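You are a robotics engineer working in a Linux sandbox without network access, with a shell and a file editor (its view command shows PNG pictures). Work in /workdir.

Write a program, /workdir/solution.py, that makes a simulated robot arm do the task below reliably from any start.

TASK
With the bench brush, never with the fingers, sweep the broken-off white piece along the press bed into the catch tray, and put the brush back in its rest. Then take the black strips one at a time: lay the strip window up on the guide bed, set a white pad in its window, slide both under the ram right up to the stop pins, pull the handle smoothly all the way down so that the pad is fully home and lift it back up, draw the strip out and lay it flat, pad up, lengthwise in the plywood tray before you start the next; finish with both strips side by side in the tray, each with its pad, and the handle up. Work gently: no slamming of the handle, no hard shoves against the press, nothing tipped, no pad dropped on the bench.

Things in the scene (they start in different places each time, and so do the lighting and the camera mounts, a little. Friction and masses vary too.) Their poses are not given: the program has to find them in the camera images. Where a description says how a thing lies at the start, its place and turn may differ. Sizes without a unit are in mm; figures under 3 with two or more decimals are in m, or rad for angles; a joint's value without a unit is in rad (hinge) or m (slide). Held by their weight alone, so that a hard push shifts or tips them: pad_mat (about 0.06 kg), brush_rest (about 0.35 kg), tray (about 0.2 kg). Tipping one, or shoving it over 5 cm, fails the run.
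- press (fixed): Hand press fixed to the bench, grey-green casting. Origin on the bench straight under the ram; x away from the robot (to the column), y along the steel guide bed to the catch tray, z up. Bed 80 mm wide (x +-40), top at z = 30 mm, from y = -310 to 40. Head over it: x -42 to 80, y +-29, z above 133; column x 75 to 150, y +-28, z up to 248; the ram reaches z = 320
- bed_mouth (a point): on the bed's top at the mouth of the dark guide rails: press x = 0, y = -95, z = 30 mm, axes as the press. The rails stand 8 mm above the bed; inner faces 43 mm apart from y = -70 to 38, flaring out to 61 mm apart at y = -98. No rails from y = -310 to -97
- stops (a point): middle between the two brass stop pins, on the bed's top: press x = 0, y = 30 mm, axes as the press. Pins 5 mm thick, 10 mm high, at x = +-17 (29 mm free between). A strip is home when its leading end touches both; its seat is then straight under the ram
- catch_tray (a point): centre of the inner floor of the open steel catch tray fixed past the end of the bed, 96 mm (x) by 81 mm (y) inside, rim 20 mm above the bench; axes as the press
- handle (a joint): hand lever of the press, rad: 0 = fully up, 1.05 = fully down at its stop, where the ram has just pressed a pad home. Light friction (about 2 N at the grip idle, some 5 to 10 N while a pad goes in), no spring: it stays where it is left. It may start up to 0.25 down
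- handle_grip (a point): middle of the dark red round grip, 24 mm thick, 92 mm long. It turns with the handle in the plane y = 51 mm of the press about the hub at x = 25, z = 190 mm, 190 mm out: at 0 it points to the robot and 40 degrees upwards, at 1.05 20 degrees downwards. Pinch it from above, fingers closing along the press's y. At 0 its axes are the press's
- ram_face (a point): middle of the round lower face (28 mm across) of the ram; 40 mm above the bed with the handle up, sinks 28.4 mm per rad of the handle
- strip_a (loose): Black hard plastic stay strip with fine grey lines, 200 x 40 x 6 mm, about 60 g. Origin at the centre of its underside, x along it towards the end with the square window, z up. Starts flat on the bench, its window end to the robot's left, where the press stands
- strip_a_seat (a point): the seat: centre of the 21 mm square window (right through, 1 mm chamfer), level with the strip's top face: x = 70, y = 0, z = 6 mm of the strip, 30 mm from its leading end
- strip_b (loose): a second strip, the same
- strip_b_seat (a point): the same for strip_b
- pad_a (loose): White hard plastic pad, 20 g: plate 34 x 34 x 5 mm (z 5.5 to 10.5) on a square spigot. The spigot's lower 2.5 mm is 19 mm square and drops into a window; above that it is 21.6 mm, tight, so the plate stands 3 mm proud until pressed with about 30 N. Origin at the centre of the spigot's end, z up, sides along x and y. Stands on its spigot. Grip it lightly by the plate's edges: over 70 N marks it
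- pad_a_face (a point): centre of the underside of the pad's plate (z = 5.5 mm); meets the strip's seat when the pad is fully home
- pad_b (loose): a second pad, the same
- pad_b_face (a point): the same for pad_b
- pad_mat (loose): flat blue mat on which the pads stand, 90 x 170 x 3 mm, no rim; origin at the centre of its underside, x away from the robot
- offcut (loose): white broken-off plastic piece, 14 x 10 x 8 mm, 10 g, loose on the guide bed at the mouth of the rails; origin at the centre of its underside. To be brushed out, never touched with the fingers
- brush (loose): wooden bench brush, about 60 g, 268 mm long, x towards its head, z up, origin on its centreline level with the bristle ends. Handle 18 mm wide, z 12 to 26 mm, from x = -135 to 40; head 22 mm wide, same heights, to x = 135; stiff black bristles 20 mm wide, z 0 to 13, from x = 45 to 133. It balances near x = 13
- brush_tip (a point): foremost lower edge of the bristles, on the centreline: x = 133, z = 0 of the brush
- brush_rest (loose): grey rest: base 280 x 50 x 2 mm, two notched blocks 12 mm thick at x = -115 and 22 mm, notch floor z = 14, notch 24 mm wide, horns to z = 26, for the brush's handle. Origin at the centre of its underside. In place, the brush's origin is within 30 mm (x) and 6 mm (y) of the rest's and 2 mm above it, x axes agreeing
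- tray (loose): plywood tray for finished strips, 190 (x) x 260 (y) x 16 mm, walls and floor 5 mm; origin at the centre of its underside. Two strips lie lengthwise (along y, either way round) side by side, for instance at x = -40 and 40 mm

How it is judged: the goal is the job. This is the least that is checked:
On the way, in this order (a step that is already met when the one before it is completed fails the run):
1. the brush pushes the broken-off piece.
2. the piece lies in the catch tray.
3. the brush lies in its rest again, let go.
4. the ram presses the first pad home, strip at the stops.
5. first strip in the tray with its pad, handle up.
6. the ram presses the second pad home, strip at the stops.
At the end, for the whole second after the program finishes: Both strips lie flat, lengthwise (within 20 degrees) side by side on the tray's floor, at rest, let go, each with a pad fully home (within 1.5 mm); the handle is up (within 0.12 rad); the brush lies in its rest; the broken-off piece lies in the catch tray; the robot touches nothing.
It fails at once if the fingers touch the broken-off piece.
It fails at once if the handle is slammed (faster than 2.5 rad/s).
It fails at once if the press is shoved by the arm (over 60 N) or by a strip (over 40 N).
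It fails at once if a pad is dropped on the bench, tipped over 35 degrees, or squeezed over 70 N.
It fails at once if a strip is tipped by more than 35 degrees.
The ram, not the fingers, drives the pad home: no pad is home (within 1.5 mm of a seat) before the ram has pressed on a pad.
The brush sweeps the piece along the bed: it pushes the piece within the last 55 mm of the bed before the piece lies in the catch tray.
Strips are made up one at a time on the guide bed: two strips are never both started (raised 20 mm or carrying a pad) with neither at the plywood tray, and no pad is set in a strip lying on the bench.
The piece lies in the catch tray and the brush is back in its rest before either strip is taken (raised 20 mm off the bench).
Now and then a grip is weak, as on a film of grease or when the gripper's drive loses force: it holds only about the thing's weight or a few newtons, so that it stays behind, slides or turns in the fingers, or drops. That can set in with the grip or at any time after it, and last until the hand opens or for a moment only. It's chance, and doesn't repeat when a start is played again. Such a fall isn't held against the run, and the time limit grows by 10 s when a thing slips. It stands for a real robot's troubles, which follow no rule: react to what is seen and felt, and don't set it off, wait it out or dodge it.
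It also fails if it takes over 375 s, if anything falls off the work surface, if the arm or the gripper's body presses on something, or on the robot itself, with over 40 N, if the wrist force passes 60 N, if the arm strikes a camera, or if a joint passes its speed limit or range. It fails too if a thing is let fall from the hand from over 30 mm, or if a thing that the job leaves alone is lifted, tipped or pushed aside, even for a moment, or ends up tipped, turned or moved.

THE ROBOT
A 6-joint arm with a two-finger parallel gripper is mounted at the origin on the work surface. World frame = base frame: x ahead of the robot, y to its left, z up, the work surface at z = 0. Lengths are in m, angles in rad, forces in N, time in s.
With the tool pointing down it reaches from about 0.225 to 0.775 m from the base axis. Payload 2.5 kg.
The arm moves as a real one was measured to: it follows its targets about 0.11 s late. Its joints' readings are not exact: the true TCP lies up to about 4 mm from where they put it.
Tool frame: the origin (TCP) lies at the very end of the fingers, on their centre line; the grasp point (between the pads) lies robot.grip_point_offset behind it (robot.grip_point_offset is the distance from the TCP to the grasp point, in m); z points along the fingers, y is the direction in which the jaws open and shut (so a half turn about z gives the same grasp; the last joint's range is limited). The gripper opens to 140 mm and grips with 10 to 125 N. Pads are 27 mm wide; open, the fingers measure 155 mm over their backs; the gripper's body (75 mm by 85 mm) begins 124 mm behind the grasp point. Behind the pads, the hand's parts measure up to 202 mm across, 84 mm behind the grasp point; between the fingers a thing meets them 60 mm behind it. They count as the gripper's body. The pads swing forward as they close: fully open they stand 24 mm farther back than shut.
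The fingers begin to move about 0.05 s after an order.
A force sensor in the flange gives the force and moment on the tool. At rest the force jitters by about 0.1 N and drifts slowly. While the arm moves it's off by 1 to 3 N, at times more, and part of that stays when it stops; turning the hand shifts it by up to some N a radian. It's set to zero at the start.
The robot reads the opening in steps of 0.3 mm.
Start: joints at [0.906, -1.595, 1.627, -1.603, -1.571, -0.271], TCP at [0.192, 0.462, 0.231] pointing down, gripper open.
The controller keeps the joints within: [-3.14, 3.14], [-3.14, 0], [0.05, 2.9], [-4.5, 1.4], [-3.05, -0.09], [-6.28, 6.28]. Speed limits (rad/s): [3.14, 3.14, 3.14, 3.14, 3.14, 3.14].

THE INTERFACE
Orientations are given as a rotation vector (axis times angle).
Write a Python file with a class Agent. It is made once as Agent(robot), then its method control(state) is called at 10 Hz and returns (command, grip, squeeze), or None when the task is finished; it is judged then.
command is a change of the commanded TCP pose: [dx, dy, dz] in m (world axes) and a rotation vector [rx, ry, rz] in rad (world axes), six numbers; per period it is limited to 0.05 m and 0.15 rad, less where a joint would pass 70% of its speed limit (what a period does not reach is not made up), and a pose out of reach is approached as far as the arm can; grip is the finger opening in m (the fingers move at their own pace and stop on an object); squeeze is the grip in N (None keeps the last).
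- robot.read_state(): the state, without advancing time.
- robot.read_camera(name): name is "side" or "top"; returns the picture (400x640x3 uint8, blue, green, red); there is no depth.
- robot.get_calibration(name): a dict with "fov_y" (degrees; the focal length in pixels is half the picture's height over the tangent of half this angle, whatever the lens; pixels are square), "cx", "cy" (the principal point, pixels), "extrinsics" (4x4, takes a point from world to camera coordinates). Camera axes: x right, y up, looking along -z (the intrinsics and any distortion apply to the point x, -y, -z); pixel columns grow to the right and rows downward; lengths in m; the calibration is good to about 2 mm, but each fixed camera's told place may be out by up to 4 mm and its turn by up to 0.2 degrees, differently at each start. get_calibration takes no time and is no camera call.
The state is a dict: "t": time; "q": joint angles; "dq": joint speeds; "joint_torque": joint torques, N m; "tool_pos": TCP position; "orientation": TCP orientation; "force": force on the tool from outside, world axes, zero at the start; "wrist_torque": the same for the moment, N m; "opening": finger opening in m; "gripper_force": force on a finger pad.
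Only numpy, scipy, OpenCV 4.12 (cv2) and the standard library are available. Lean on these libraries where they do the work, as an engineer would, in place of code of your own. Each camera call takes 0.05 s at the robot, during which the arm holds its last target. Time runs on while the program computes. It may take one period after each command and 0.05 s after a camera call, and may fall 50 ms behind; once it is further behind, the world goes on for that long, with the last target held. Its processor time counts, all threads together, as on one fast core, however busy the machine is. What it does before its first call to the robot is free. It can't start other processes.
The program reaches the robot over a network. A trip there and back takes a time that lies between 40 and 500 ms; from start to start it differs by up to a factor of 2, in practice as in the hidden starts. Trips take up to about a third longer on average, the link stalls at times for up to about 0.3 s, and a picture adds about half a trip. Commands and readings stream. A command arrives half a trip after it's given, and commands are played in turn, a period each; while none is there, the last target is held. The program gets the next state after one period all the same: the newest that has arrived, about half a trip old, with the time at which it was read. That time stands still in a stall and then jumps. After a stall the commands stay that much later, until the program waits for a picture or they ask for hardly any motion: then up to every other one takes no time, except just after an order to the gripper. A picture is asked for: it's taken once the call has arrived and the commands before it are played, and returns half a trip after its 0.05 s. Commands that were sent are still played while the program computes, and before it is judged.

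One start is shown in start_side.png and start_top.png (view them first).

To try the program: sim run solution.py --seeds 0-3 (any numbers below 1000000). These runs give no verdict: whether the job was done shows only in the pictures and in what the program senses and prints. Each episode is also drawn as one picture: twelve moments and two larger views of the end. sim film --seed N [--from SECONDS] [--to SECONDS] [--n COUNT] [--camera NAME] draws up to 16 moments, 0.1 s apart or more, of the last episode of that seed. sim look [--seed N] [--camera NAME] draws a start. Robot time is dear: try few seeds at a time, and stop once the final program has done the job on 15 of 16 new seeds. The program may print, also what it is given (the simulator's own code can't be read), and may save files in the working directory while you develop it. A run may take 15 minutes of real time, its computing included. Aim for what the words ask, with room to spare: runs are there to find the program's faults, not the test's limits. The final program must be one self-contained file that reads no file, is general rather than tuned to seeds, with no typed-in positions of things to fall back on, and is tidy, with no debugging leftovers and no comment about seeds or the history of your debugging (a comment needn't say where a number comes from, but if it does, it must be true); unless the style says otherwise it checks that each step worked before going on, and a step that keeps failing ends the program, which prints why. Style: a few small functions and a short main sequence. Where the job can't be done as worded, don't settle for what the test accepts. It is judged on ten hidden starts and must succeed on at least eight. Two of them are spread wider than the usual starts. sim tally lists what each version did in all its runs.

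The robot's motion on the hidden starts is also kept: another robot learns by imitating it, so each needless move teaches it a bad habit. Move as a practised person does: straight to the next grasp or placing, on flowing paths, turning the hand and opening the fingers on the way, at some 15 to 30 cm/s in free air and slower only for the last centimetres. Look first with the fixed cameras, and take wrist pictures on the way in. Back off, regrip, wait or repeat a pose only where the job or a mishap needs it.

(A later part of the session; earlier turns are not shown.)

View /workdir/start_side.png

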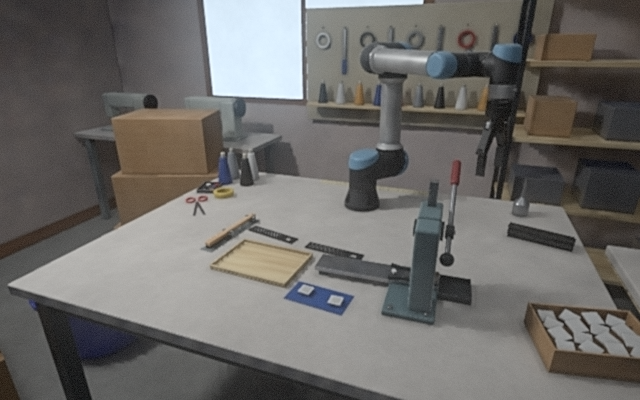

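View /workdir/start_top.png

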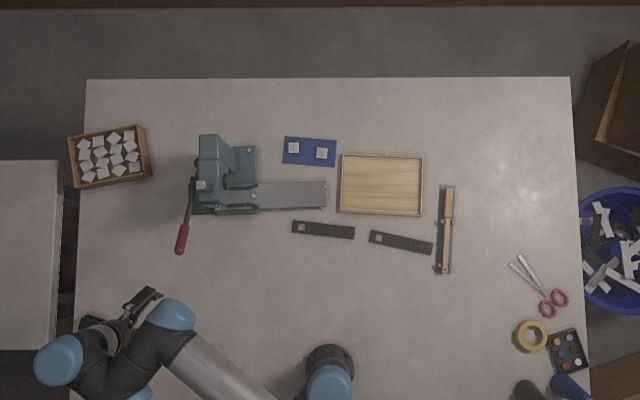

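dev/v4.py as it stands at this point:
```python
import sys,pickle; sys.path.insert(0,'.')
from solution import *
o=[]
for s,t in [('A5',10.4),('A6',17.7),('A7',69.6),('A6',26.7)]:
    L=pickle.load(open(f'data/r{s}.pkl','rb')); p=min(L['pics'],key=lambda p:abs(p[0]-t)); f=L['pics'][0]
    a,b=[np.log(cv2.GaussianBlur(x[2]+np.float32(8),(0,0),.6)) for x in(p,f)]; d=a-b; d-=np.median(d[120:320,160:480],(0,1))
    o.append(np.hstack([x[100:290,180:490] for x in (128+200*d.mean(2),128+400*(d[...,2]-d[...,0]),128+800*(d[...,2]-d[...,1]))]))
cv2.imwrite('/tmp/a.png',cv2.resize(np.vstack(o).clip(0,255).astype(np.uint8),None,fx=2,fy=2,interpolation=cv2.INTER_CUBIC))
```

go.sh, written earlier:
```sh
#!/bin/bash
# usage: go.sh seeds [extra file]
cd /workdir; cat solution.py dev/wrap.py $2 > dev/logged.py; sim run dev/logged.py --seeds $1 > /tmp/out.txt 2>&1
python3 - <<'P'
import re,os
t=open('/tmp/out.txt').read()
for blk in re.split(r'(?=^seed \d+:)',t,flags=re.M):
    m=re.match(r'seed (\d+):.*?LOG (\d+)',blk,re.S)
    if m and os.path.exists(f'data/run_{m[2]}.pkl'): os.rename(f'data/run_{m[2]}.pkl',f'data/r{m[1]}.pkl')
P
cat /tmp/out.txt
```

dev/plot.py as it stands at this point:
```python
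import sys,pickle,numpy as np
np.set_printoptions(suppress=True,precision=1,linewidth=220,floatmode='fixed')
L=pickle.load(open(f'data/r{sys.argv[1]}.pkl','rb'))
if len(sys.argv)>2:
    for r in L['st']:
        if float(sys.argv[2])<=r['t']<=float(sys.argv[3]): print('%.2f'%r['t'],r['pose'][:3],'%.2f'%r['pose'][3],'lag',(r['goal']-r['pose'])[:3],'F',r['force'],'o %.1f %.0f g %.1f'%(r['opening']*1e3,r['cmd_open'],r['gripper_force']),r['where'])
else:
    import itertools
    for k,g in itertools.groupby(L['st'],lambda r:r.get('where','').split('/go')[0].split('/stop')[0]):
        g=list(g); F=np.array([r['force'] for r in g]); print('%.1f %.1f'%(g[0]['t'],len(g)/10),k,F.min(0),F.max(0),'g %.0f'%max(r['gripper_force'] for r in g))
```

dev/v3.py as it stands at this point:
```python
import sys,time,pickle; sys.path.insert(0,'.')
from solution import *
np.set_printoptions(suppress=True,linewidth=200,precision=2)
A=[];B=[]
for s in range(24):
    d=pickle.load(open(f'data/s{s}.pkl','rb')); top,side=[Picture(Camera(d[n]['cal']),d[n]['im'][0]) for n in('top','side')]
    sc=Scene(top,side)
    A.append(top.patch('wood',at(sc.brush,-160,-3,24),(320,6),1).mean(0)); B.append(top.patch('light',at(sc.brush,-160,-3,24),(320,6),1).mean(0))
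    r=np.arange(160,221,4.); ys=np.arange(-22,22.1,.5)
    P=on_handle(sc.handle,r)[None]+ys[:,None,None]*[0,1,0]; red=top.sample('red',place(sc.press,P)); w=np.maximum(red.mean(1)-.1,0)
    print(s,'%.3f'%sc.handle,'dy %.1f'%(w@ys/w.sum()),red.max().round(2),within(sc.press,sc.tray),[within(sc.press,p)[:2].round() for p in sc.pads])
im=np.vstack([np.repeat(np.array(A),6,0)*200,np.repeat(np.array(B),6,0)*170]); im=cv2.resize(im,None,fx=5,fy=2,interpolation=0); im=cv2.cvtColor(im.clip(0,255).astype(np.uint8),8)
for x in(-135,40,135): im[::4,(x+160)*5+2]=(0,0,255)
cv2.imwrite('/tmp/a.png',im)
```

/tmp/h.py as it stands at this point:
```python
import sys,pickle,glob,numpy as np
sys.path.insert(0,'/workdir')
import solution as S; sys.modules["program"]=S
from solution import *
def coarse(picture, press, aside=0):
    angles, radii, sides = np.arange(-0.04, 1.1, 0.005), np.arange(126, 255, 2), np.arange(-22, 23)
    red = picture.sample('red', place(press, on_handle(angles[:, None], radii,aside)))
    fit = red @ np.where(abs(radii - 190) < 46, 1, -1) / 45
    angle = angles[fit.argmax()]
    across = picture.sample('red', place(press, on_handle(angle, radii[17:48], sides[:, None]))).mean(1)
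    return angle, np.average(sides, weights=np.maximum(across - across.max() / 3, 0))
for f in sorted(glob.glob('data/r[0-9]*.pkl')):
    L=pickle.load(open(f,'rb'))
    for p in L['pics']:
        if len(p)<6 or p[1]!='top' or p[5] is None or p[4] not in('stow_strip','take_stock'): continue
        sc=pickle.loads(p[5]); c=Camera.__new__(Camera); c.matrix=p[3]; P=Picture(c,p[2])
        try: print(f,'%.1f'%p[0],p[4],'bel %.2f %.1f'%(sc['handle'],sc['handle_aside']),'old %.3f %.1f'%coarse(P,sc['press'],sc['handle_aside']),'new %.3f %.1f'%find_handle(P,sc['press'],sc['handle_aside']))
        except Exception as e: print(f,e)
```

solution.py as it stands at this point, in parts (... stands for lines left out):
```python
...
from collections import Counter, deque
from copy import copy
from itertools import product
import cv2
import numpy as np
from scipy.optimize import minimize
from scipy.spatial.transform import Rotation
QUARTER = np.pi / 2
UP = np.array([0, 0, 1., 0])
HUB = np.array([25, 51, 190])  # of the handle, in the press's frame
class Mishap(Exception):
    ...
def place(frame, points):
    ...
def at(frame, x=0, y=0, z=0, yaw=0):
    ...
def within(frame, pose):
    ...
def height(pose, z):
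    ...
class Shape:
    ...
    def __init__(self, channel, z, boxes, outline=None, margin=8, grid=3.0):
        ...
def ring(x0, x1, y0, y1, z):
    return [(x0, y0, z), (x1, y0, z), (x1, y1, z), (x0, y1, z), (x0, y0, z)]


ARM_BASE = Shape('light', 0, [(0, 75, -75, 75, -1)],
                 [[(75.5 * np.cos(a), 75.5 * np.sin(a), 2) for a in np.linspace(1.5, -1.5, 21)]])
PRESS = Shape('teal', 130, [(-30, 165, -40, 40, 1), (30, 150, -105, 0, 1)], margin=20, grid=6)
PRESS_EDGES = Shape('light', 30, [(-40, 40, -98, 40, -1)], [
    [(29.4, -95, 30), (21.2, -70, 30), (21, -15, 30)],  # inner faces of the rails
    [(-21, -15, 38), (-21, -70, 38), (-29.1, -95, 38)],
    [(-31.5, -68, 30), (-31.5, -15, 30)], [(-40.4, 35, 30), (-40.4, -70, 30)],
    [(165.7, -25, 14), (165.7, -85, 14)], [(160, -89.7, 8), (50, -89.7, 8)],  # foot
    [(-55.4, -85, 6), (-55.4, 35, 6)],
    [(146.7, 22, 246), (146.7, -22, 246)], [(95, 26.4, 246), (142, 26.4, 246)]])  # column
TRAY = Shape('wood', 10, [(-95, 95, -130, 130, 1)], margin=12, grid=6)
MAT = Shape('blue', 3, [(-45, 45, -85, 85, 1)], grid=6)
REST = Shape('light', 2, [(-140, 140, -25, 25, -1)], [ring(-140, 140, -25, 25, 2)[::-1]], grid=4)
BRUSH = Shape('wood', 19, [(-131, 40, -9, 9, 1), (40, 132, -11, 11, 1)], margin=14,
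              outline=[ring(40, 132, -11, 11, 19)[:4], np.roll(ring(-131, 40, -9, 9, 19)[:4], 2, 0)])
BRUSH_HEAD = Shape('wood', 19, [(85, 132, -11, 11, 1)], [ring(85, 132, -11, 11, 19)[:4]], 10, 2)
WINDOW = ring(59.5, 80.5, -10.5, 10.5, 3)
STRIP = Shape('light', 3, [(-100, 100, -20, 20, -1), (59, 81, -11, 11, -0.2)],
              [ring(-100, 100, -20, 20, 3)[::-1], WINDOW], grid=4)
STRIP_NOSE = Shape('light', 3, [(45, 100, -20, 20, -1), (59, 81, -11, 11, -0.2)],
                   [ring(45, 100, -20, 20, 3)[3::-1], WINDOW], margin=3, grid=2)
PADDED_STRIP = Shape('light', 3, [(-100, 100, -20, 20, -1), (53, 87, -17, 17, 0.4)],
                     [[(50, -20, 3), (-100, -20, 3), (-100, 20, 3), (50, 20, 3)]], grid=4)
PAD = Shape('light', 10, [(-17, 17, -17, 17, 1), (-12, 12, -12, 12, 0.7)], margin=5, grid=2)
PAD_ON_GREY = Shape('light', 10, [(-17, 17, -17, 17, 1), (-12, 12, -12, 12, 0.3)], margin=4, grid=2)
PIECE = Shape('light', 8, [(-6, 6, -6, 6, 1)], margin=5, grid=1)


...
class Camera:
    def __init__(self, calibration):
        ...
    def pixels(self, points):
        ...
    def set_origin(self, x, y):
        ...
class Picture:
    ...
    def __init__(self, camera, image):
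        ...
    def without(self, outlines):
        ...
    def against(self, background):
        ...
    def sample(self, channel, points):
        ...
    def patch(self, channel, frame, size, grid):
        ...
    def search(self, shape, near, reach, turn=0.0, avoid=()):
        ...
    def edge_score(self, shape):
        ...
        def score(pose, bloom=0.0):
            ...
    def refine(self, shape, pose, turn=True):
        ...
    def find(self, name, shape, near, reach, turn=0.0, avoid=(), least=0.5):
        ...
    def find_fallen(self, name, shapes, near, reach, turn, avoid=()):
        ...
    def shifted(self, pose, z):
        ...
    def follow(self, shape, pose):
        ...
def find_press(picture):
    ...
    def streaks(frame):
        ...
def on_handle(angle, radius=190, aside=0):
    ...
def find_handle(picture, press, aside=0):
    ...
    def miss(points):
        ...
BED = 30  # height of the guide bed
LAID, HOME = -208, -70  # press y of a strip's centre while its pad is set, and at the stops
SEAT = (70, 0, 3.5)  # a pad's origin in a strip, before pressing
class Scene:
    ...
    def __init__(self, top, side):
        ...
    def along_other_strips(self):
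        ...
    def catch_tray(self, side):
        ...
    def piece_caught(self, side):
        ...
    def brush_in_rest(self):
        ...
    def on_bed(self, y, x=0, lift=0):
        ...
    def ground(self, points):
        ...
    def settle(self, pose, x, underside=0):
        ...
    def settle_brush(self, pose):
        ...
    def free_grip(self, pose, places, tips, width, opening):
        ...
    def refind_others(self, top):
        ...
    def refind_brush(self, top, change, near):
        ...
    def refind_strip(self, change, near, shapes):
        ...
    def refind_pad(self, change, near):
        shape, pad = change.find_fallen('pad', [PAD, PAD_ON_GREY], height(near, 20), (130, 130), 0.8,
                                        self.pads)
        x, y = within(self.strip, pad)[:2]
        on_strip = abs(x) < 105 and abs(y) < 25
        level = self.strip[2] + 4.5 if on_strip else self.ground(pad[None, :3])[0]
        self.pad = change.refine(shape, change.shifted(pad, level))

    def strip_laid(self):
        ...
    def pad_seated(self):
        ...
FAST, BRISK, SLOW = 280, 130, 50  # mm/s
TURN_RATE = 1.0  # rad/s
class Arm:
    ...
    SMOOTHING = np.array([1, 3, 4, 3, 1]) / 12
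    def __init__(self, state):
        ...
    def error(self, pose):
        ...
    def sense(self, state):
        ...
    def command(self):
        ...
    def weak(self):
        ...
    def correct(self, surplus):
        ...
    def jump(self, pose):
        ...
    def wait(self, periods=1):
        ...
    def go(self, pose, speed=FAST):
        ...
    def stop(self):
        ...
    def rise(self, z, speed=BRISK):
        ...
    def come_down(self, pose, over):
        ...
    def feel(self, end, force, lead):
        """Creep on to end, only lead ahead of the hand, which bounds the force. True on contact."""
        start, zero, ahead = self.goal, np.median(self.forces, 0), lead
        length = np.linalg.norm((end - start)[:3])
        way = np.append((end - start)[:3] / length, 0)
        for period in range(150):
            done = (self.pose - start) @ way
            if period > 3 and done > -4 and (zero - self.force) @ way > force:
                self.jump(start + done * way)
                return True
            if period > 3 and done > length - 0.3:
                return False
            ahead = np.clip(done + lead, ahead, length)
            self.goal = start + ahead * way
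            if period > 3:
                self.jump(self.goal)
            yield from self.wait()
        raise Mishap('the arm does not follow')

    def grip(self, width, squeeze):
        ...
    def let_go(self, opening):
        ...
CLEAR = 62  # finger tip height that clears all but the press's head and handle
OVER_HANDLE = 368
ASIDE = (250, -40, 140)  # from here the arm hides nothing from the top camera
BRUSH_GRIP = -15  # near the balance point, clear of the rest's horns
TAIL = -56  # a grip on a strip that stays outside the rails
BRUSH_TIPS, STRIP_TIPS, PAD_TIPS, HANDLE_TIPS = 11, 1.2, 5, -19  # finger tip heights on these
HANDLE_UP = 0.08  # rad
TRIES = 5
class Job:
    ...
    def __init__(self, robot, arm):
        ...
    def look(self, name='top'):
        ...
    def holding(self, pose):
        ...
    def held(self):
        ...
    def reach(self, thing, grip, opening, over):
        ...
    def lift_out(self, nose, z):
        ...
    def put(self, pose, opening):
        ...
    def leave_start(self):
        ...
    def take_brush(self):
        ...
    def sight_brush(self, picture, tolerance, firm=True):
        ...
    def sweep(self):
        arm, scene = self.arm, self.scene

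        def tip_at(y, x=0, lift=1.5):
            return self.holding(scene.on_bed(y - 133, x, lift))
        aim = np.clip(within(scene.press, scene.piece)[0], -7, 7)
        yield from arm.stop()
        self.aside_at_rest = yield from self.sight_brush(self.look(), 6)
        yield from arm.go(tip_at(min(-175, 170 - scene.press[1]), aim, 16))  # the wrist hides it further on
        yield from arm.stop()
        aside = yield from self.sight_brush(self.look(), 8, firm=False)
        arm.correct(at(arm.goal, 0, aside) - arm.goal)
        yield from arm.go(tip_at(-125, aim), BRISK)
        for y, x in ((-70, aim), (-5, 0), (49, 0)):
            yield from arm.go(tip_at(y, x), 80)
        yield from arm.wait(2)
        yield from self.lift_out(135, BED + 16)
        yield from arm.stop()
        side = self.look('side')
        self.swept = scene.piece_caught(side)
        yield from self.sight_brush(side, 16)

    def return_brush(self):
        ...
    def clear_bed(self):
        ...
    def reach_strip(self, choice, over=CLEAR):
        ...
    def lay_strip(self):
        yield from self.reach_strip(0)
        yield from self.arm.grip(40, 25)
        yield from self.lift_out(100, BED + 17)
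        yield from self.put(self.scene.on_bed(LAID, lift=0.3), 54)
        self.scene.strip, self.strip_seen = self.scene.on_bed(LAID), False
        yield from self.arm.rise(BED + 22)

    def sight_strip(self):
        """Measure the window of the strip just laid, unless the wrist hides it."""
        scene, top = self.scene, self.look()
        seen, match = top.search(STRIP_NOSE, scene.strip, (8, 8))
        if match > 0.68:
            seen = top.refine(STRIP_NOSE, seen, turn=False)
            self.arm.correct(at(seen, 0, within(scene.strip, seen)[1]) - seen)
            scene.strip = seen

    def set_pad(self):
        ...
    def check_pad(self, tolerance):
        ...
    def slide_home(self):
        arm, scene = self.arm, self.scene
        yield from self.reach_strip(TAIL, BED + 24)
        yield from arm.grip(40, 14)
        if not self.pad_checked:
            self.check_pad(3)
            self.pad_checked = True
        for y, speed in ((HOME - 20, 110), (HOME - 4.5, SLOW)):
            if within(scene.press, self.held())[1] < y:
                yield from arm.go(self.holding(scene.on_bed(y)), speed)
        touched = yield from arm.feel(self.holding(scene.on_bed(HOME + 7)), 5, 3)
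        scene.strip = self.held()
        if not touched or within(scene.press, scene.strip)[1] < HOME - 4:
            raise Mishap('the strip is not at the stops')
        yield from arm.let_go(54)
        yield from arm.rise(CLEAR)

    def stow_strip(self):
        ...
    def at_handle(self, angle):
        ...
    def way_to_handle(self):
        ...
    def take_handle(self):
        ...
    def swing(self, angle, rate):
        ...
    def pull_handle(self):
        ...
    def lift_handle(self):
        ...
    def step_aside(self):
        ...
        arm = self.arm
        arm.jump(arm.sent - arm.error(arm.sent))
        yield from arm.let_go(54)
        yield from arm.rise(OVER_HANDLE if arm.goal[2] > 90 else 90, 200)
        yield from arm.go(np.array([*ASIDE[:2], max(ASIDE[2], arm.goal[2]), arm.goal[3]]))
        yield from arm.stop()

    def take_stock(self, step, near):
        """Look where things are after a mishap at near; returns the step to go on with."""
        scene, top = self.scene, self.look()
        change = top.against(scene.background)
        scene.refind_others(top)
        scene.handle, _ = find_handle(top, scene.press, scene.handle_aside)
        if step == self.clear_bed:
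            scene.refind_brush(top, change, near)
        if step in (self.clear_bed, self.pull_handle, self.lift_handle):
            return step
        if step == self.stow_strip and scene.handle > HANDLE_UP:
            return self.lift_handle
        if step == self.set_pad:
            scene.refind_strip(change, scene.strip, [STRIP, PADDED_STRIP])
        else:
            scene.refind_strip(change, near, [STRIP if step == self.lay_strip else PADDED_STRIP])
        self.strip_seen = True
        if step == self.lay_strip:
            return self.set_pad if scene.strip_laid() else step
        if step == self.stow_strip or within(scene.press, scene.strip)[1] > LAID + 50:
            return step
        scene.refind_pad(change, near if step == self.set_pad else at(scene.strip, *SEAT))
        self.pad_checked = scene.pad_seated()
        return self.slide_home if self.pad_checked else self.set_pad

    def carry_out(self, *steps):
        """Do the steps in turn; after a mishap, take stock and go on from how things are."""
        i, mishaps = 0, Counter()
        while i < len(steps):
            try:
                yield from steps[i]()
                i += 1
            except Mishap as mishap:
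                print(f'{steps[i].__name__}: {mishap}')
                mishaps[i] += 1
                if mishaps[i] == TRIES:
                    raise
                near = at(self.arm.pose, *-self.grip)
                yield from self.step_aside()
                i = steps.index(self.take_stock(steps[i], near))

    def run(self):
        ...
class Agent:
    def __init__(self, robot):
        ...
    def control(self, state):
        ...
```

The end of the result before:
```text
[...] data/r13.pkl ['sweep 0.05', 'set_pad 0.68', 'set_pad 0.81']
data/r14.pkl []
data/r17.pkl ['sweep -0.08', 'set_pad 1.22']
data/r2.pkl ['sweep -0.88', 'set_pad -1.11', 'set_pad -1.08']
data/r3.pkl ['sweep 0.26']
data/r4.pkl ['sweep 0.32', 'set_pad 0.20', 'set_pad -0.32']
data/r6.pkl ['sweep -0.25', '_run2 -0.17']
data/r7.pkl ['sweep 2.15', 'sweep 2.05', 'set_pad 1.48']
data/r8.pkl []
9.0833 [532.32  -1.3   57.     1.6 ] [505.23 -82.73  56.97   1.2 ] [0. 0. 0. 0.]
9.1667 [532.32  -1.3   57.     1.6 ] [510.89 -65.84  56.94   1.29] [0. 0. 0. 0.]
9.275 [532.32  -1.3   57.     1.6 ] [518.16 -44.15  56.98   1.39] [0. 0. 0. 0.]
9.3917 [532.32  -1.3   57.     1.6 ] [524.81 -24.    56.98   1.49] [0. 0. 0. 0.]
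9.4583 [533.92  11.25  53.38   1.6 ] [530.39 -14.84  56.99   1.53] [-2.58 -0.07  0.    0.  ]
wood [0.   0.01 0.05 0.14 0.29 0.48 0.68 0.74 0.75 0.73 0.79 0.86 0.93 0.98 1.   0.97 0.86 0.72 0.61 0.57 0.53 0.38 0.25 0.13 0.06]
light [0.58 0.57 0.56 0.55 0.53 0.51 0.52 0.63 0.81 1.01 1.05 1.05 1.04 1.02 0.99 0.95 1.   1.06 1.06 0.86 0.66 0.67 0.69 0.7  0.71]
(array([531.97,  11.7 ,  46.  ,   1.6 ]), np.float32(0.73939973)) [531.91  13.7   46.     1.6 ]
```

```bash
cd /workdir && python3 - <<'E'
s=open('solution.py').read()
s=s.replace("""        arm.correct(at(arm.goal, 0, aside) - arm.goal)
""","""        arm.correct(at(arm.goal, 0, aside / 2) - arm.goal)  # the sighting is no surer than the hand
""")
s=s.replace("""    def sight_strip(self):
""","""    def learn_from_strip(self, laid):
        \"\"\"The fingers centred the strip, so its window shows how far to the side the hand errs.\"\"\"
        aside = within(laid, at(self.scene.strip, *SEAT))[1]
        if abs(aside) < 5:
            self.arm.correct(at(laid, 0, aside) - laid)

    def sight_strip(self):
""")
s=s.replace("""            seen = top.refine(STRIP_NOSE, seen, turn=False)
            self.arm.correct(at(seen, 0, within(scene.strip, seen)[1]) - seen)
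            scene.strip = seen
""","""            laid, scene.strip = scene.strip, top.refine(STRIP_NOSE, seen, turn=False)
            self.learn_from_strip(laid)
""")
s=s.replace("""            scene.refind_strip(change, scene.strip, [STRIP, PADDED_STRIP])
""","""            laid = scene.strip
            scene.refind_strip(change, laid, [STRIP, PADDED_STRIP])
            self.learn_from_strip(laid)
""")
open('solution.py','w').write(s)
E
cat > /tmp/x.py <<'E'
_ls=Job.lay_strip
def _lay(s):
    s.arm.correct(np.array([s.arm.trim[0]+2.8,0,0,0])); yield from _ls(s)
_lay.__name__='lay_strip'
Job.lay_strip=_lay
Job.sight_strip=lambda s:None
E
dev/go.sh 103 /tmp/x.py
```

```text
seed 103: ran (96.77 s, 0.94 s of it while the program computed)
  peaks (forces smoothed over 0.04 s; joint_speed as a share of its limit): {'wrist_N': 32.28, 'joint_speed': 0.36}
  printed:
    LOG 1799217880165498255
    0.0   handle 0.255 0.8
    6.8   fit BRUSH_HEAD 0.80 [-1.07  0.53  0.    0.  ]
    9.5   fit BRUSH_HEAD 0.74 [-2.26 -2.58  0.    0.  ]
    9.5   trim [-1.29 -0.04  0.    0.  ] at [533.61  -1.26  57.     1.6 ]
    14.0   piece 0.67 16 120
    14.0   low BRUSH_HEAD 0.67
    14.0   fit BRUSH_HEAD 0.67 [-4.86 -1.07  0.    0.  ]
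    18.1   trim [-2.8  -0.04  0.    0.  ] at [ 418.36 -346.45   62.     -0.07]
    28.8   feel True left [ 0.    0.   -3.13] F [-2.47 -0.9   8.24] dt 1.2
    set_pad: the pad did not drop into the window
    31.1   fit TRAY 0.93 [ 0.13 -2.48  0.   -0.02]
    31.1   fit STRIP 0.97 [-0.21 -0.01  0.    0.  ]
    31.1   fit PAD 0.98 [-0.13  0.07  0.    0.  ]
    31.1   handle 0.260 1.0
    31.1   low STRIP 0.49
    31.1   fit PADDED_STRIP 0.83 [ 2.51  1.85  0.   -0.01]
    31.1   fit PADDED_STRIP 0.83 [ 1.99  3.44 15.   -0.01]
    31.1   trim [-0.05  0.04  0.    0.  ] at [247.25 -40.08 140.     1.6 ]
    31.1   fit PAD 0.97 [ 2.59  3.55  0.   -0.  ]
    31.1   fit PAD 0.97 [ 0.44  4.98 14.5   0.  ]
    35.1   feel True left [ 0.    0.   -3.73] F [-2.66  0.28  9.17] dt 0.6
    set_pad: the pad did not drop into the window
    37.4   fit TRAY 0.93 [ 0.17 -0.03  0.    0.  ]
    37.4   fit STRIP 0.97 [ 0.01 -0.04  0.   -0.  ]
    37.4   fit PAD 0.98 [0.06 0.03 0.   0.  ]
    37.4   handle 0.260 1.0
    37.4   low STRIP 0.49
    37.4   fit PADDED_STRIP 0.82 [ 1.1  -0.45  0.    0.02]
    37.4   fit PADDED_STRIP 0.82 [ 0.38  1.2  15.    0.02]
    37.4   trim [2.37 0.08 0.   0.  ] at [247.58 -40.04 140.     1.59]
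    37.4   fit PAD 0.93 [2.95 1.06 0.   0.01]
    37.4   fit PAD 0.93 [ 0.65  2.45 14.5   0.01]
    43.6   feel True left [-0.09  3.24  0.  ] F [-0.   -9.33  2.79] dt 1.9
    51.8   feel True left [ 2.84  0.08 -7.58] F [-14.52  -6.97  18.23] dt 2.6
    57.6   handle 0.015 0.8
    57.6   fit TRAY 0.94 [-4.    0.52  0.    0.01]
    60.9   fit PAD 0.93 [-2.21  0.46  0.   -0.01]
    61.7   trim [-2.8   0.08  0.    0.  ] at [ 614.54 -214.13   62.      1.57]
    71.9   feel True left [ 0.    0.   -0.95] F [-2.17  0.23  5.14] dt 1.8
    76.4   feel True left [-0.29 10.44  0.  ] F [10.64 -6.31 -0.13] dt 0.8
    84.9   feel True left [ 1.47  0.04 -3.91] F [-24.52  -6.34  18.47] dt 2.8
    90.7   handle 0.020 0.6
    90.7   low TRAY 0.68
    94.0   fit PAD 0.89 [ 1.42  2.53  0.   -0.02]
    95.3 END trim [-2.8   0.08  0.    0.  ] 
seed 103 drawn, picture: /workdir/pics/film_71_103.png
1 run
```

```bash
cd /workdir && python3 dev/plot.py 103 27.8 29.4; echo; python3 dev/plot.py 103 32 35.6; echo; python3 dev/plot.py 103 40 44; echo; python3 dev/plot.py 103 73.5 77.2; cat > /tmp/v3.py <<'E'
import sys,pickle,numpy as np,cv2
sys.path.insert(0,'/workdir')
import solution as S; sys.modules['program']=S
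from solution import *
L=pickle.load(open(f'data/r{sys.argv[1]}.pkl','rb'))
T=[]
for p in L['pics']:
    if p[1]!='top' or p[4] not in('take_stock','sight_strip'): continue
    sc=pickle.loads(p[5]); c=Camera.__new__(Camera); c.matrix=p[3]
    pose=sc['strip']; u=c.pixels(place(pose,(10,0,0))).astype(int); k=10
    t=cv2.resize(p[2][u[1]-20:u[1]+20,u[0]-50:u[0]+50],None,fx=k,fy=k,interpolation=cv2.INTER_CUBIC)
    for q in c.pixels(place(pose,STRIP.points)).reshape(-1,2): cv2.circle(t,tuple(((q-u+(50.5,20.5))*k).astype(int)),1,(0,255,0),-1)
    cv2.putText(t,'%.1f'%p[0],(5,20),0,.7,(0,255,255),2); T.append(t)
cv2.imwrite('/tmp/a.png',np.vstack(T))
E
python3 /tmp/v3.py 103
```

View /tmp/a.png

```text
27.88 [537.9 174.8  51.2] 1.56 lag [-12.7   8.8  -9.9] F [-0.3  1.1 -1.0] o 32.9 0 g 15.1 set_pad/_feel/feel
27.96 [530.2 180.3  49.6] 1.58 lag [-4.9  3.3 -8.3] F [-0.8  1.4 -1.0] o 32.9 0 g 15.1 set_pad/_feel/feel
28.05 [526.4 182.9  47.2] 1.59 lag [-1.2  0.7 -5.9] F [-0.5  0.3 -0.4] o 32.9 0 g 15.1 set_pad/_feel/feel
28.18 [525.3 183.6  44.1] 1.60 lag [-0.1  0.0 -2.8] F [ 0.2  0.3 -0.7] o 32.9 0 g 15.1 set_pad/_feel/feel
28.27 [525.2 183.6  42.5] 1.60 lag [ 0.0 -0.0 -1.5] F [-0.1  0.6 -0.1] o 32.9 0 g 15.1 set_pad/_feel/feel
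28.35 [525.2 183.6  41.7] 1.60 lag [ 0.0  0.0 -1.5] F [ 0.6  0.1 -0.4] o 32.9 0 g 15.1 set_pad/_feel/feel
28.48 [525.2 183.6  41.3] 1.60 lag [ 0.0  0.0 -1.5] F [-0.0  0.5 -0.4] o 32.9 0 g 15.1 set_pad/_feel/feel
28.56 [525.3 183.6  41.2] 1.60 lag [ 0.0  0.0 -1.5] F [ 0.3  0.6 -0.0] o 32.9 0 g 15.1 set_pad/_feel/feel
28.67 [525.3 183.6  41.0] 1.60 lag [-0.0  0.0 -1.5] F [-0.4  0.3  2.0] o 32.9 0 g 15.3 set_pad/_feel/feel
28.77 [525.4 183.6  40.6] 1.60 lag [-0.1  0.0 -1.2] F [-2.5 -0.9  8.2] o 32.9 54 g 15.7 step_aside/let_go
28.85 [525.5 183.6  40.5] 1.60 lag [-0.2  0.0 -1.0] F [-3.2 -1.2 10.5] o 32.9 54 g 15.9 step_aside/let_go
28.96 [525.5 183.6  40.4] 1.60 lag [-0.3  0.0 15.9] F [-4.1 -1.4 11.7] o 32.9 54 g 16.0 step_aside/rise/go
29.07 [525.5 183.6  40.1] 1.60 lag [-0.2 -0.0 33.1] F [-0.5 -0.1 -0.6] o 39.0 54 g 0.0 step_aside/rise/go
29.18 [525.3 183.6  39.5] 1.60 lag [-0.0 -0.0 50.5] F [-0.0  0.6  0.4] o 53.9 54 g 0.0 step_aside/rise/go
29.26 [525.2 183.6  39.6] 1.60 lag [-21.1 -17.2  54.3] F [-0.1  0.3  0.3] o 53.9 54 g 0.0 step_aside/go
29.37 [525.1 183.6  41.1] 1.60 lag [-42.2 -34.4  56.6] F [-0.5  0.6 -0.5] o 53.9 54 g 0.0 step_aside/go

32.04 [258.6 -31.3 137.0] 1.60 lag [114.7  94.6 -33.2] F [-0.7  0.4 -0.2] o 49.8 50 g 0.0 set_pad/reach/come_down/go
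32.15 [274.2 -19.0 132.7] 1.60 lag [120.1  99.5 -34.9] F [-1.6 -0.2 -0.2] o 49.8 50 g 0.0 set_pad/reach/come_down/go
32.25 [293.2  -3.6 127.4] 1.60 lag [122.2 101.3 -35.7] F [-1.1  1.2 -1.3] o 49.8 50 g 0.0 set_pad/reach/come_down/go
32.33 [310.3  10.5 122.5] 1.60 lag [126.1 104.5 -36.8] F [-1.0  0.2 -0.8] o 49.8 50 g 0.0 set_pad/reach/come_down/go
32.44 [330.8  27.7 116.4] 1.60 lag [126.6 104.5 -36.8] F [-0.2  0.2 -0.3] o 49.8 50 g 0.0 set_pad/reach/come_down/go
32.53 [349.0  42.5 111.3] 1.60 lag [129.4 106.9 -37.7] F [-1.7  2.1 -0.4] o 49.8 50 g 0.0 set_pad/reach/come_down/go
32.62 [366.3  56.7 106.4] 1.60 lag [133.1 110.0 -38.8] F [-0.6  0.7  0.5] o 49.8 50 g 0.0 set_pad/reach/come_down/go
32.73 [390.7  76.8  99.3] 1.60 lag [129.7 107.1 -37.8] F [-0.2 -0.5  0.5] o 49.8 50 g 0.0 set_pad/reach/come_down/go
32.83 [411.7  94.1  93.3] 1.60 lag [108.7  89.8 -37.8] F [-0.2  2.0 -0.6] o 49.8 50 g 0.0 set_pad/reach/come_down/go
32.94 [434.5 112.8  86.7] 1.60 lag [ 85.9  71.1 -37.2] F [ 0.4  0.0 -0.9] o 49.8 50 g 0.0 set_pad/reach/come_down/go
33.04 [455.5 130.1  80.7] 1.60 lag [ 64.9  53.8 -36.2] F [-0.3  0.2 -0.4] o 49.8 50 g 0.0 set_pad/reach/come_down/go
33.12 [471.2 143.0  76.1] 1.60 lag [ 49.2  40.9 -36.6] F [-0.7  0.4 -0.3] o 49.8 50 g 0.0 set_pad/reach/come_down/go
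33.23 [493.7 161.5  69.0] 1.60 lag [ 26.8  22.4 -29.5] F [-0.4  2.5 -0.0] o 49.8 50 g 0.0 set_pad/grip
33.34 [509.1 174.4  62.2] 1.60 lag [ 11.3   9.5 -22.7] F [ 0.0  1.8 -0.3] o 49.8 50 g 0.0 set_pad/grip
33.43 [516.5 180.6  56.6] 1.60 lag [  3.9   3.3 -17.1] F [-0.3  1.2  0.0] o 49.8 50 g 0.0 set_pad/grip
33.55 [519.8 183.4  50.0] 1.60 lag [  0.6   0.5 -10.5] F [-0.0  0.5 -0.2] o 49.8 45 g 0.0 set_pad/grip
33.65 [520.3 183.8  45.3] 1.60 lag [ 0.1  0.1 -5.8] F [-0.3  0.4 -0.3] o 49.8 40 g 0.0 set_pad/grip
33.74 [520.3 183.8  42.2] 1.60 lag [ 0.1  0.0 -2.7] F [-0.4  0.8  0.0] o 49.8 35 g 0.0 set_pad/grip
33.84 [520.4 183.9  40.3] 1.60 lag [ 0.1  0.0 -0.8] F [-0.1  1.0  0.4] o 45.4 30 g 0.0 set_pad/grip
33.95 [520.4 183.9  39.6] 1.60 lag [ 0.0  0.0 -0.1] F [0.1 0.9 0.1] o 40.3 0 g 0.0 set_pad/grip
34.04 [520.5 183.9  39.5] 1.60 lag [-0.0  0.0 -0.0] F [0.6 0.6 0.3] o 35.6 0 g 0.2 set_pad/grip
34.14 [520.5 183.9  39.6] 1.60 lag [-0.1  0.0 12.9] F [0.5 0.5 1.1] o 32.9 0 g 16.1 set_pad/rise/go
34.23 [520.5 183.9  39.6] 1.60 lag [1.9 1.6 9.7] F [0.2 0.7 0.8] o 32.9 0 g 16.1 set_pad/come_down/go
34.33 [520.5 183.9  39.6] 1.60 lag [1.9 1.6 6.4] F [0.5 0.7 1.4] o 32.9 0 g 16.1 set_pad/come_down/go
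34.44 [520.5 183.8  39.7] 1.60 lag [2.0 1.6 3.1] F [-0.0  0.6  0.0] o 32.9 0 g 16.0 set_pad/come_down/go
34.53 [520.4 183.9  40.6] 1.60 lag [ 2.1  1.6 -1.5] F [ 0.2  0.7 -0.6] o 32.9 0 g 16.0 set_pad/_feel/feel
34.65 [520.6 184.1  43.6] 1.60 lag [ 1.9  1.4 -4.5] F [-0.0  0.8  0.1] o 32.9 0 g 16.0 set_pad/_feel/feel
34.73 [521.0 184.3  45.8] 1.60 lag [ 1.4  1.2 -6.7] F [-0.1  1.1 -0.1] o 32.9 0 g 16.0 set_pad/_feel/feel
34.83 [521.7 184.8  47.3] 1.59 lag [ 0.8  0.7 -8.2] F [-0.2  0.2 -0.1] o 32.9 0 g 16.0 set_pad/_feel/feel
34.95 [522.3 185.3  45.7] 1.59 lag [ 0.2  0.2 -6.6] F [ 0.1  0.8 -0.0] o 32.9 0 g 16.0 set_pad/_feel/feel
35.02 [522.4 185.4  43.7] 1.59 lag [ 0.1  0.1 -4.6] F [-0.4  0.6 -1.0] o 32.9 0 g 16.0 set_pad/_feel/feel
35.14 [522.6 185.5  41.2] 1.59 lag [-0.1 -0.0 -2.1] F [-2.7  0.3  9.2] o 32.9 54 g 16.8 step_aside/let_go
35.25 [522.9 185.6  40.6] 1.59 lag [-0.4 -0.1 -1.5] F [-7.3 -0.2 18.3] o 32.9 54 g 17.6 step_aside/let_go
35.34 [523.4 185.6  40.5] 1.59 lag [-0.9 -0.1 15.6] F [-2.4 -0.8 17.5] o 32.9 54 g 17.4 step_aside/rise/go
35.45 [523.2 185.5  40.2] 1.59 lag [-0.8 -0.0 32.9] F [-0.7  0.1 -0.9] o 39.0 54 g 0.0 step_aside/rise/go
35.54 [522.5 185.5  39.2] 1.59 lag [-0.0 -0.0 50.8] F [-0.6  0.3 -0.5] o 53.9 54 g 0.0 step_aside/rise/go

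40.04 [524.3  59.9  32.2] 1.61 lag [ 0.1 -0.0 -1.0] F [ 0.4  1.2 -0.1] o 50.9 36 g 0.0 slide_home/grip
40.15 [524.4  59.9  31.4] 1.61 lag [ 0.0 -0.0 -0.2] F [-0.1  1.1  0.0] o 45.8 0 g 0.0 slide_home/grip
40.26 [524.4  59.9  31.2] 1.61 lag [ 0.0  0.0 -0.0] F [-0.2  1.0  0.5] o 41.0 0 g 0.3 slide_home/grip
40.35 [524.5  59.9  31.3] 1.61 lag [ 0.1 10.5 -0.1] F [-0.4  0.9  2.2] o 39.0 0 g 13.7 slide_home/go
40.45 [524.5  59.9  31.3] 1.61 lag [ 0.1 21.0 -0.1] F [-0.6  0.7  2.6] o 39.0 0 g 13.7 slide_home/go
40.55 [524.5  59.9  31.3] 1.61 lag [ 0.2 31.6 -0.1] F [-1.0  0.8  2.5] o 39.0 0 g 13.7 slide_home/go
40.64 [524.5  59.9  31.3] 1.61 lag [ 0.3 42.0 -0.1] F [-1.1 -0.2  2.4] o 39.0 0 g 13.7 slide_home/go
40.74 [524.5  60.6  31.3] 1.61 lag [ 0.4 51.9 -0.1] F [-0.5 -1.0  1.8] o 39.0 0 g 13.6 slide_home/go
40.85 [524.6  63.9  31.4] 1.60 lag [ 0.4 59.1 -0.2] F [-0.2 -0.6  2.0] o 39.0 0 g 13.6 slide_home/go
40.92 [524.7  68.4  31.4] 1.60 lag [ 0.4 65.2 -0.2] F [-0.6 -0.9  1.4] o 39.0 0 g 13.6 slide_home/go
41.05 [524.8  79.2  31.4] 1.60 lag [ 0.4 64.9 -0.2] F [ 0.1 -1.5  1.2] o 39.0 0 g 13.6 slide_home/go
41.14 [524.9  88.5  31.3] 1.60 lag [ 0.4 66.0 -0.1] F [ 0.6 -2.3  0.3] o 39.0 0 g 13.6 slide_home/go
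41.25 [525.3  99.5  31.4] 1.60 lag [ 0.1 65.5 -0.2] F [ 3.9 -7.3 -0.5] o 39.0 0 g 13.9 slide_home/go
41.35 [525.2 110.3  31.4] 1.60 lag [ 0.3 65.3 -0.2] F [ 1.1 -0.4 -0.1] o 39.0 0 g 13.9 slide_home/go
41.46 [525.2 121.7  31.4] 1.60 lag [ 0.1 59.0 -0.2] F [ 0.5 -0.7  0.7] o 39.0 0 g 14.0 slide_home/go
41.55 [525.3 131.4  31.4] 1.60 lag [-0.1 54.5 -0.2] F [-0.1 -1.1  0.9] o 39.0 0 g 14.0 slide_home/go
41.65 [525.4 141.9  31.4] 1.60 lag [-0.3 49.2 -0.2] F [-0.1 -0.5  0.6] o 39.0 0 g 14.0 slide_home/go
41.75 [525.5 152.4  31.4] 1.60 lag [-0.5 41.7 -0.2] F [ 0.7 -1.0  1.0] o 39.0 0 g 14.0 slide_home/_feel/feel
41.83 [525.5 160.8  31.4] 1.60 lag [-0.5 33.3 -0.2] F [ 0.6 -0.6  1.6] o 39.0 0 g 14.0 slide_home/_feel/feel
41.93 [525.6 170.0  31.4] 1.60 lag [-0.6 24.1 -0.2] F [-0.1 -0.1  1.6] o 39.0 0 g 14.0 slide_home/_feel/feel
42.02 [525.5 176.9  31.4] 1.60 lag [-0.5 17.1 -0.2] F [-0.9 -0.2  2.0] o 39.0 0 g 14.1 slide_home/_feel/feel
42.15 [525.4 184.3  31.3] 1.60 lag [-0.4  9.7 -0.1] F [-0.3 -1.4  1.2] o 39.0 0 g 14.1 slide_home/_feel/feel
42.22 [525.3 187.4  31.3] 1.60 lag [-0.3  6.6 -0.1] F [-0.1 -2.1  1.2] o 39.0 0 g 14.1 slide_home/_feel/feel
42.35 [525.2 191.7  31.4] 1.60 lag [-0.2  3.0 -0.2] F [ 0.2 -0.6  2.3] o 39.0 0 g 14.1 slide_home/_feel/feel
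42.45 [525.2 193.2  31.4] 1.60 lag [-0.2  3.0 -0.2] F [-0.2 -1.3  1.7] o 39.0 0 g 14.1 slide_home/_feel/feel
42.55 [525.1 193.7  31.4] 1.60 lag [-0.2  3.0 -0.2] F [ 0.1 -1.5  1.3] o 39.0 0 g 14.1 slide_home/_feel/feel
42.64 [525.1 193.8  31.4] 1.60 lag [-0.2  3.0 -0.2] F [ 0.1 -1.4  1.9] o 39.0 0 g 14.1 slide_home/_feel/feel
42.73 [525.1 194.2  31.4] 1.60 lag [-0.2  3.0 -0.2] F [-0.2 -1.7  1.5] o 39.0 0 g 14.1 slide_home/_feel/feel
42.85 [525.1 195.5  31.4] 1.60 lag [-0.2  3.0 -0.2] F [ 0.2 -1.6  1.4] o 39.0 0 g 14.1 slide_home/_feel/feel
42.95 [525.1 196.2  31.4] 1.60 lag [-0.2  3.0 -0.2] F [ 0.1 -2.0  1.7] o 39.0 0 g 14.1 slide_home/_feel/feel
43.05 [525.1 196.6  31.4] 1.60 lag [-0.2  3.0 -0.2] F [ 0.2 -1.8  1.7] o 39.0 0 g 14.1 slide_home/_feel/feel
43.15 [525.1 196.9  31.4] 1.60 lag [-0.2  3.0 -0.2] F [ 0.5 -2.1  2.2] o 39.0 0 g 14.1 slide_home/_feel/feel
43.26 [525.0 197.9  31.4] 1.60 lag [-0.2  3.0 -0.2] F [ 0.5 -2.0  1.5] o 39.0 0 g 14.1 slide_home/_feel/feel
43.36 [525.0 198.7  31.4] 1.60 lag [-0.2  3.0 -0.2] F [-0.1 -0.9  1.9] o 39.0 0 g 14.1 slide_home/_feel/feel
43.45 [525.0 199.0  31.4] 1.60 lag [-0.2  3.0 -0.2] F [ 0.1 -3.6  2.0] o 39.0 0 g 14.1 slide_home/_feel/feel
43.54 [525.0 199.1  31.4] 1.60 lag [-0.3  3.0 -0.2] F [-0.3 -5.0  2.4] o 39.0 0 g 14.1 slide_home/_feel/feel
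43.64 [525.1 199.3  31.4] 1.60 lag [-0.2 -0.0 -0.2] F [-0.0 -9.3  2.8] o 39.0 54 g 14.2 slide_home/let_go
43.73 [525.1 199.6  31.4] 1.60 lag [-0.3 -0.2 -0.2] F [ -0.3 -13.2   3.6] o 39.0 54 g 14.2 slide_home/let_go
43.77 [525.1 199.6  31.4] 1.60 lag [-0.3 -0.3 10.1] F [ -0.1 -14.3   3.9] o 39.0 54 g 14.2 slide_home/rise/go
43.77 [525.1 199.6  31.4] 1.60 lag [-0.3 -0.3 20.4] F [ -0.1 -14.3   3.9] o 39.0 54 g 14.2 slide_home/rise/go

73.53 [528.7  57.7  37.8] 1.60 lag [ 0.0 -0.1 -6.6] F [ 0.6  0.7 -1.3] o 53.9 45 g 0.0 slide_home/grip
73.62 [528.7  57.6  34.1] 1.60 lag [ 0.1 -0.0 -2.9] F [-0.4 -0.1 -0.7] o 53.9 40 g 0.0 slide_home/grip
73.72 [528.6  57.6  32.1] 1.60 lag [ 0.1 -0.0 -0.9] F [ 0.9  0.7 -0.1] o 50.2 36 g 0.0 slide_home/grip
73.82 [528.7  57.6  31.4] 1.60 lag [ 0.1 -0.0 -0.2] F [0.5 0.6 0.3] o 46.1 0 g 0.0 slide_home/grip
73.92 [528.7  57.6  31.2] 1.60 lag [ 0.0 -0.0  0.0] F [0.1 0.7 0.6] o 41.0 0 g 0.0 slide_home/grip
74.00 [528.7  57.6  31.2] 1.60 lag [0.1 0.0 0.0] F [-1.8  0.3  3.0] o 39.7 0 g 3.6 slide_home/grip
74.00 [528.7  57.6  31.2] 1.60 lag [0.1 0.0 0.0] F [-1.8  0.3  3.0] o 39.7 0 g 3.6 slide_home/grip
74.22 [528.8  57.6  31.3] 1.60 lag [-0.4 10.7 -0.1] F [-0.6  0.7  1.9] o 39.0 0 g 14.1 slide_home/go
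74.33 [528.8  57.6  31.3] 1.60 lag [-0.6 21.5 -0.1] F [-0.7  0.8  2.1] o 39.0 0 g 14.1 slide_home/go
74.42 [528.8  57.6  31.3] 1.60 lag [-0.9 32.2 -0.1] F [-0.6  0.7  1.9] o 39.0 0 g 14.1 slide_home/go
74.53 [528.8  57.6  31.3] 1.60 lag [-1.2 42.9 -0.1] F [-0.5  0.5  2.0] o 39.0 0 g 14.1 slide_home/go
74.62 [528.8  57.6  31.3] 1.60 lag [-1.5 53.6 -0.1] F [-0.5  0.3  2.0] o 39.0 0 g 14.1 slide_home/go
74.72 [528.8  58.1  31.3] 1.60 lag [-1.8 63.9 -0.1] F [ 0.2 -1.2  1.2] o 39.0 0 g 14.1 slide_home/go
74.83 [528.7  60.6  31.3] 1.60 lag [-2.1 72.0 -0.1] F [ 0.2 -1.1  1.2] o 39.0 0 g 14.1 slide_home/go
74.92 [528.6  66.3  31.3] 1.60 lag [-2.2 77.1 -0.1] F [-0.4 -1.4  1.3] o 39.0 0 g 14.1 slide_home/go
75.03 [528.4  74.9  31.3] 1.60 lag [-2.3 79.3 -0.1] F [ 0.2 -1.4  0.9] o 39.0 0 g 14.1 slide_home/go
75.12 [528.1  84.2  31.3] 1.60 lag [-2.4 80.7 -0.1] F [-0.8 -0.8  0.7] o 39.0 0 g 14.1 slide_home/go
75.21 [528.1  93.7  31.4] 1.60 lag [-2.6 81.9 -0.2] F [ 3.5 -3.8 -1.3] o 39.0 0 g 14.1 slide_home/go
75.32 [527.9 105.4  31.4] 1.60 lag [-2.5 75.3 -0.2] F [ 3.2 -1.4 -1.5] o 39.0 0 g 14.5 slide_home/go
75.41 [527.7 115.2  31.4] 1.60 lag [-2.5 70.7 -0.2] F [ 3.0 -2.8 -2.3] o 39.0 0 g 14.6 slide_home/go
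75.53 [527.4 127.6  31.5] 1.60 lag [-2.4 63.4 -0.3] F [ 4.2 -2.2 -1.1] o 39.0 0 g 14.6 slide_home/go
75.62 [527.3 137.4  31.5] 1.60 lag [-2.3 56.7 -0.3] F [ 5.6 -3.1 -1.4] o 39.0 0 g 14.7 slide_home/_feel/feel
75.71 [527.1 147.2  31.5] 1.60 lag [-2.1 46.9 -0.3] F [ 5.3 -2.9 -1.0] o 39.0 0 g 14.7 slide_home/_feel/feel
75.81 [526.9 157.6  31.6] 1.60 lag [-1.9 36.5 -0.4] F [ 6.3 -3.2 -0.1] o 39.0 0 g 14.8 slide_home/_feel/feel
75.92 [526.8 168.6  31.7] 1.60 lag [-1.8 25.5 -0.5] F [ 6.7 -4.7 -0.4] o 39.0 0 g 14.9 slide_home/_feel/feel
76.03 [526.7 176.3  31.7] 1.60 lag [-1.7 17.8 -0.5] F [ 8.1 -4.1 -0.1] o 39.0 0 g 14.9 slide_home/_feel/feel
76.13 [526.6 182.8  31.8] 1.60 lag [-1.6 11.3 -0.6] F [ 8.7 -4.1 -0.1] o 39.0 0 g 14.9 slide_home/_feel/feel
76.22 [526.6 187.0  31.8] 1.60 lag [-1.6  7.0 -0.6] F [ 9.6 -5.2 -0.6] o 39.0 0 g 14.9 slide_home/_feel/feel
76.33 [526.6 190.3  31.9] 1.60 lag [-1.6  3.8 -0.7] F [ 9.9 -5.7 -1.1] o 39.0 0 g 14.8 slide_home/_feel/feel
76.42 [526.6 192.2  31.9] 1.60 lag [-1.5 -0.0 -0.7] F [10.6 -6.3 -0.1] o 39.0 54 g 14.8 slide_home/let_go
76.51 [526.6 192.8  31.9] 1.60 lag [-1.5 -0.7 -0.7] F [10.0 -6.7 -0.5] o 39.0 54 g 14.8 slide_home/let_go
76.62 [526.6 192.9  31.9] 1.60 lag [-1.5 -0.8  9.6] F [10.4 -7.4 -1.0] o 39.0 54 g 14.8 slide_home/rise/go
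76.72 [526.6 192.9  31.9] 1.60 lag [-1.6 -0.8 19.9] F [10.8 -6.6 -0.5] o 39.0 54 g 14.8 slide_home/rise/go
76.83 [525.1 192.8  31.2] 1.60 lag [-0.0 -0.7 30.8] F [ 0.2 -0.1 -1.0] o 53.9 54 g 0.0 slide_home/rise/go
76.92 [525.0 192.2  31.2] 1.60 lag [-9.7  3.0 49.1] F [ 0.0  0.4 -0.8] o 53.9 54 g 0.0 pull_handle/take_handle/go
77.02 [525.0 192.1  31.7] 1.60 lag [-19.4   6.3  66.9] F [-0.2  0.4 -0.8] o 53.9 54 g 0.0 pull_handle/take_handle/go
77.12 [524.9 192.1  33.9] 1.60 lag [-29.0   9.5  83.0] F [-0.3  1.0 -0.9] o 53.9 54 g 0.0 pull_handle/take_handle/go
```

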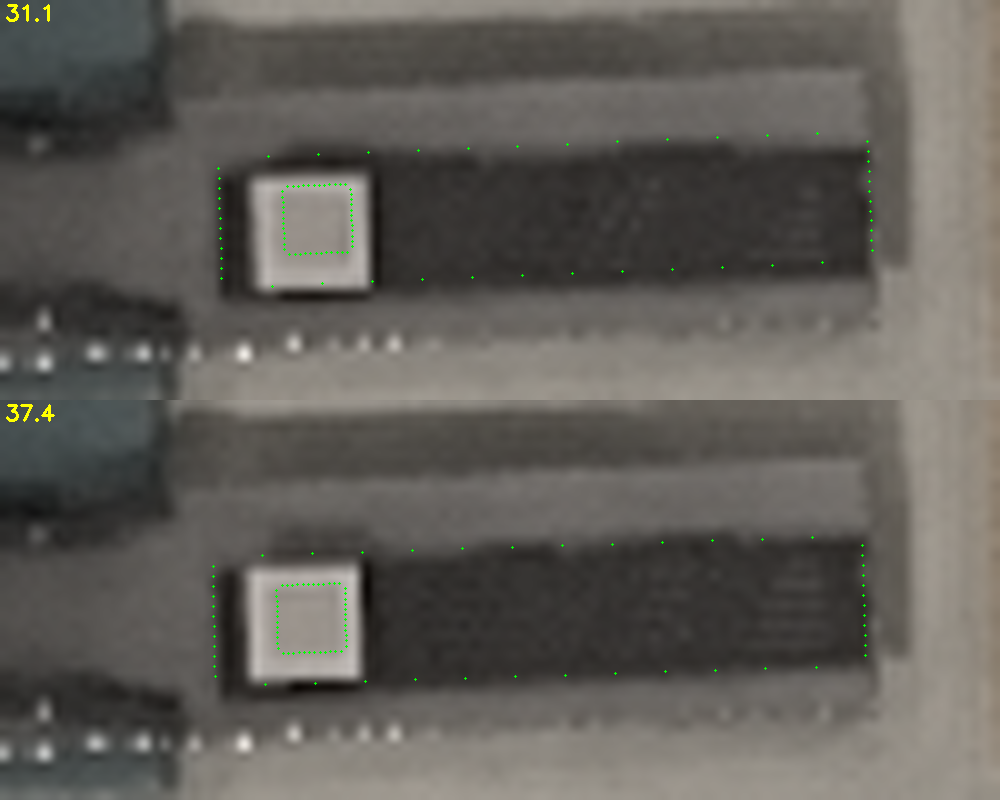

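```bash
cd /workdir && cp solution.py /tmp/prev.py && python3 - <<'E'
s=open('solution.py').read()
def R(a,b):
    global s
    assert s.count(a)==1,a
    s=s.replace(a,b)
R("""                     [[(50, -20, 3), (-100, -20, 3), (-100, 20, 3), (50, 20, 3)]], grid=4)""",
"""                     [[(50, -20, 3), (-100, -20, 3), (-100, 20, 3), (50, 20, 3)],
                      [(100, 20, 3), (100, -20, 3)]], grid=4)""")
R("""        if abs(aside) < 5:
            self.arm.correct(at(laid, 0, aside) - laid)
""","""        if not self.strip_seen and abs(aside) < 5:
            self.arm.correct(at(laid, 0, aside) - laid)
        self.strip_seen = True
""")
R("""            ahead = np.clip(done + lead, ahead, length)
            self.goal = start + ahead * way
            if period > 3:
                self.jump(self.goal)
""","""            self.goal = start + ahead * way
            if period > 3:
                ahead = np.clip(done + lead, ahead, length)
                self.jump(start + ahead * way)
""")
R("self.strip[2] + 4.5 if","self.strip[2] + 5.5 if")
R("arm.grip(40, 14)","arm.grip(40, 20)")
R("(HOME + 7)), 5, 3)","(HOME + 8)), 8, 3.5)")
R("< HOME - 4:","< HOME - 3:")
open('solution.py','w').write(s)
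E
cat > /tmp/v4.py <<'E'
import sys,pickle,numpy as np,cv2,glob
sys.path.insert(0,'/workdir'); sys.path.insert(0,'/tmp')
import solution as S; sys.modules['program']=S
import prev
from solution import *
np.set_printoptions(suppress=True,precision=2,linewidth=200)
NOSE=Shape('light', 3, [(-100, 100, -20, 20, -1), (53, 87, -17, 17, 0.4)],[[(50, -20, 3), (-90, -20, 3)],[(-90, 20, 3), (50, 20, 3)],[(100, 20, 3), (100, -20, 3)]], grid=4)
for f in sorted(glob.glob('data/r[0-9]*.pkl')):
    try: L=pickle.load(open(f,'rb'))
    except Exception: continue
    for p in L['pics']:
        if len(p)<6 or p[1]!='top' or p[4] not in('take_stock',): continue
        sc=pickle.loads(p[5]); c=Camera.__new__(Camera); c.matrix=p[3]; P=Picture(c,p[2])
        if sc['strip'] is None: continue
        q,m=P.search(PADDED_STRIP,sc['strip'],(30,150),.1)
        if m<.7: continue
        q=max((at(q, x) for x in range(-30, 31)), key=P.edge_score(prev.PADDED_STRIP))
        pad=P.refine(PAD,P.search(PAD,at(q,*SEAT),(10,10))[0])
        print(f,'%.1f %.2f'%(p[0],m),'y %.0f'%within(sc['press'],q)[1],*[within(at(P.refine(sh,q),*SEAT),pad)[:2] for sh in(prev.PADDED_STRIP,PADDED_STRIP,NOSE)])
E
python3 /tmp/v4.py
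```

```text
data/r0.pkl 29.3 0.70 y -208 [-0.67  0.52] [-0.96  0.51] [-0.74  0.42]
data/r0.pkl 64.9 0.82 y -321 [ 4.75 -1.8 ] [ 1.73 -1.92] [-0.01 -2.18]
data/r0.pkl 70.3 0.83 y -321 [ 4.72 -0.87] [ 2.14 -1.14] [ 0.32 -1.36]
data/r0.pkl 75.7 0.81 y -320 [ 4.19 -1.6 ] [ 1.97 -2.08] [ 0.5  -2.69]
data/r10.pkl 59.6 0.89 y -438 [-0.94  3.  ] [0.18 2.65] [1.62 2.88]
data/r103.pkl 31.1 0.83 y -220 [10.61  2.24] [18.3   1.37] [20.35  1.89]
data/r103.pkl 37.4 0.80 y -220 [12.86  0.33] [18.93  0.1 ] [20.9   0.69]
data/r12.pkl 22.8 0.78 y -521 [ 4.62 -0.22] [-3.57 -0.2 ] [-3.39 -0.1 ]
data/r17.pkl 61.3 0.85 y -344 [-2.05  3.31] [-1.51  3.01] [0.73 5.57]
data/r2.pkl 23.3 0.77 y -535 [ 6.35 10.43] [ 6.08 10.47] [ 5.57 10.66]
data/r7.pkl 56.4 0.73 y -208 [-2.71  0.78] [-1.79  0.9 ] [-0.88  0.77]
```

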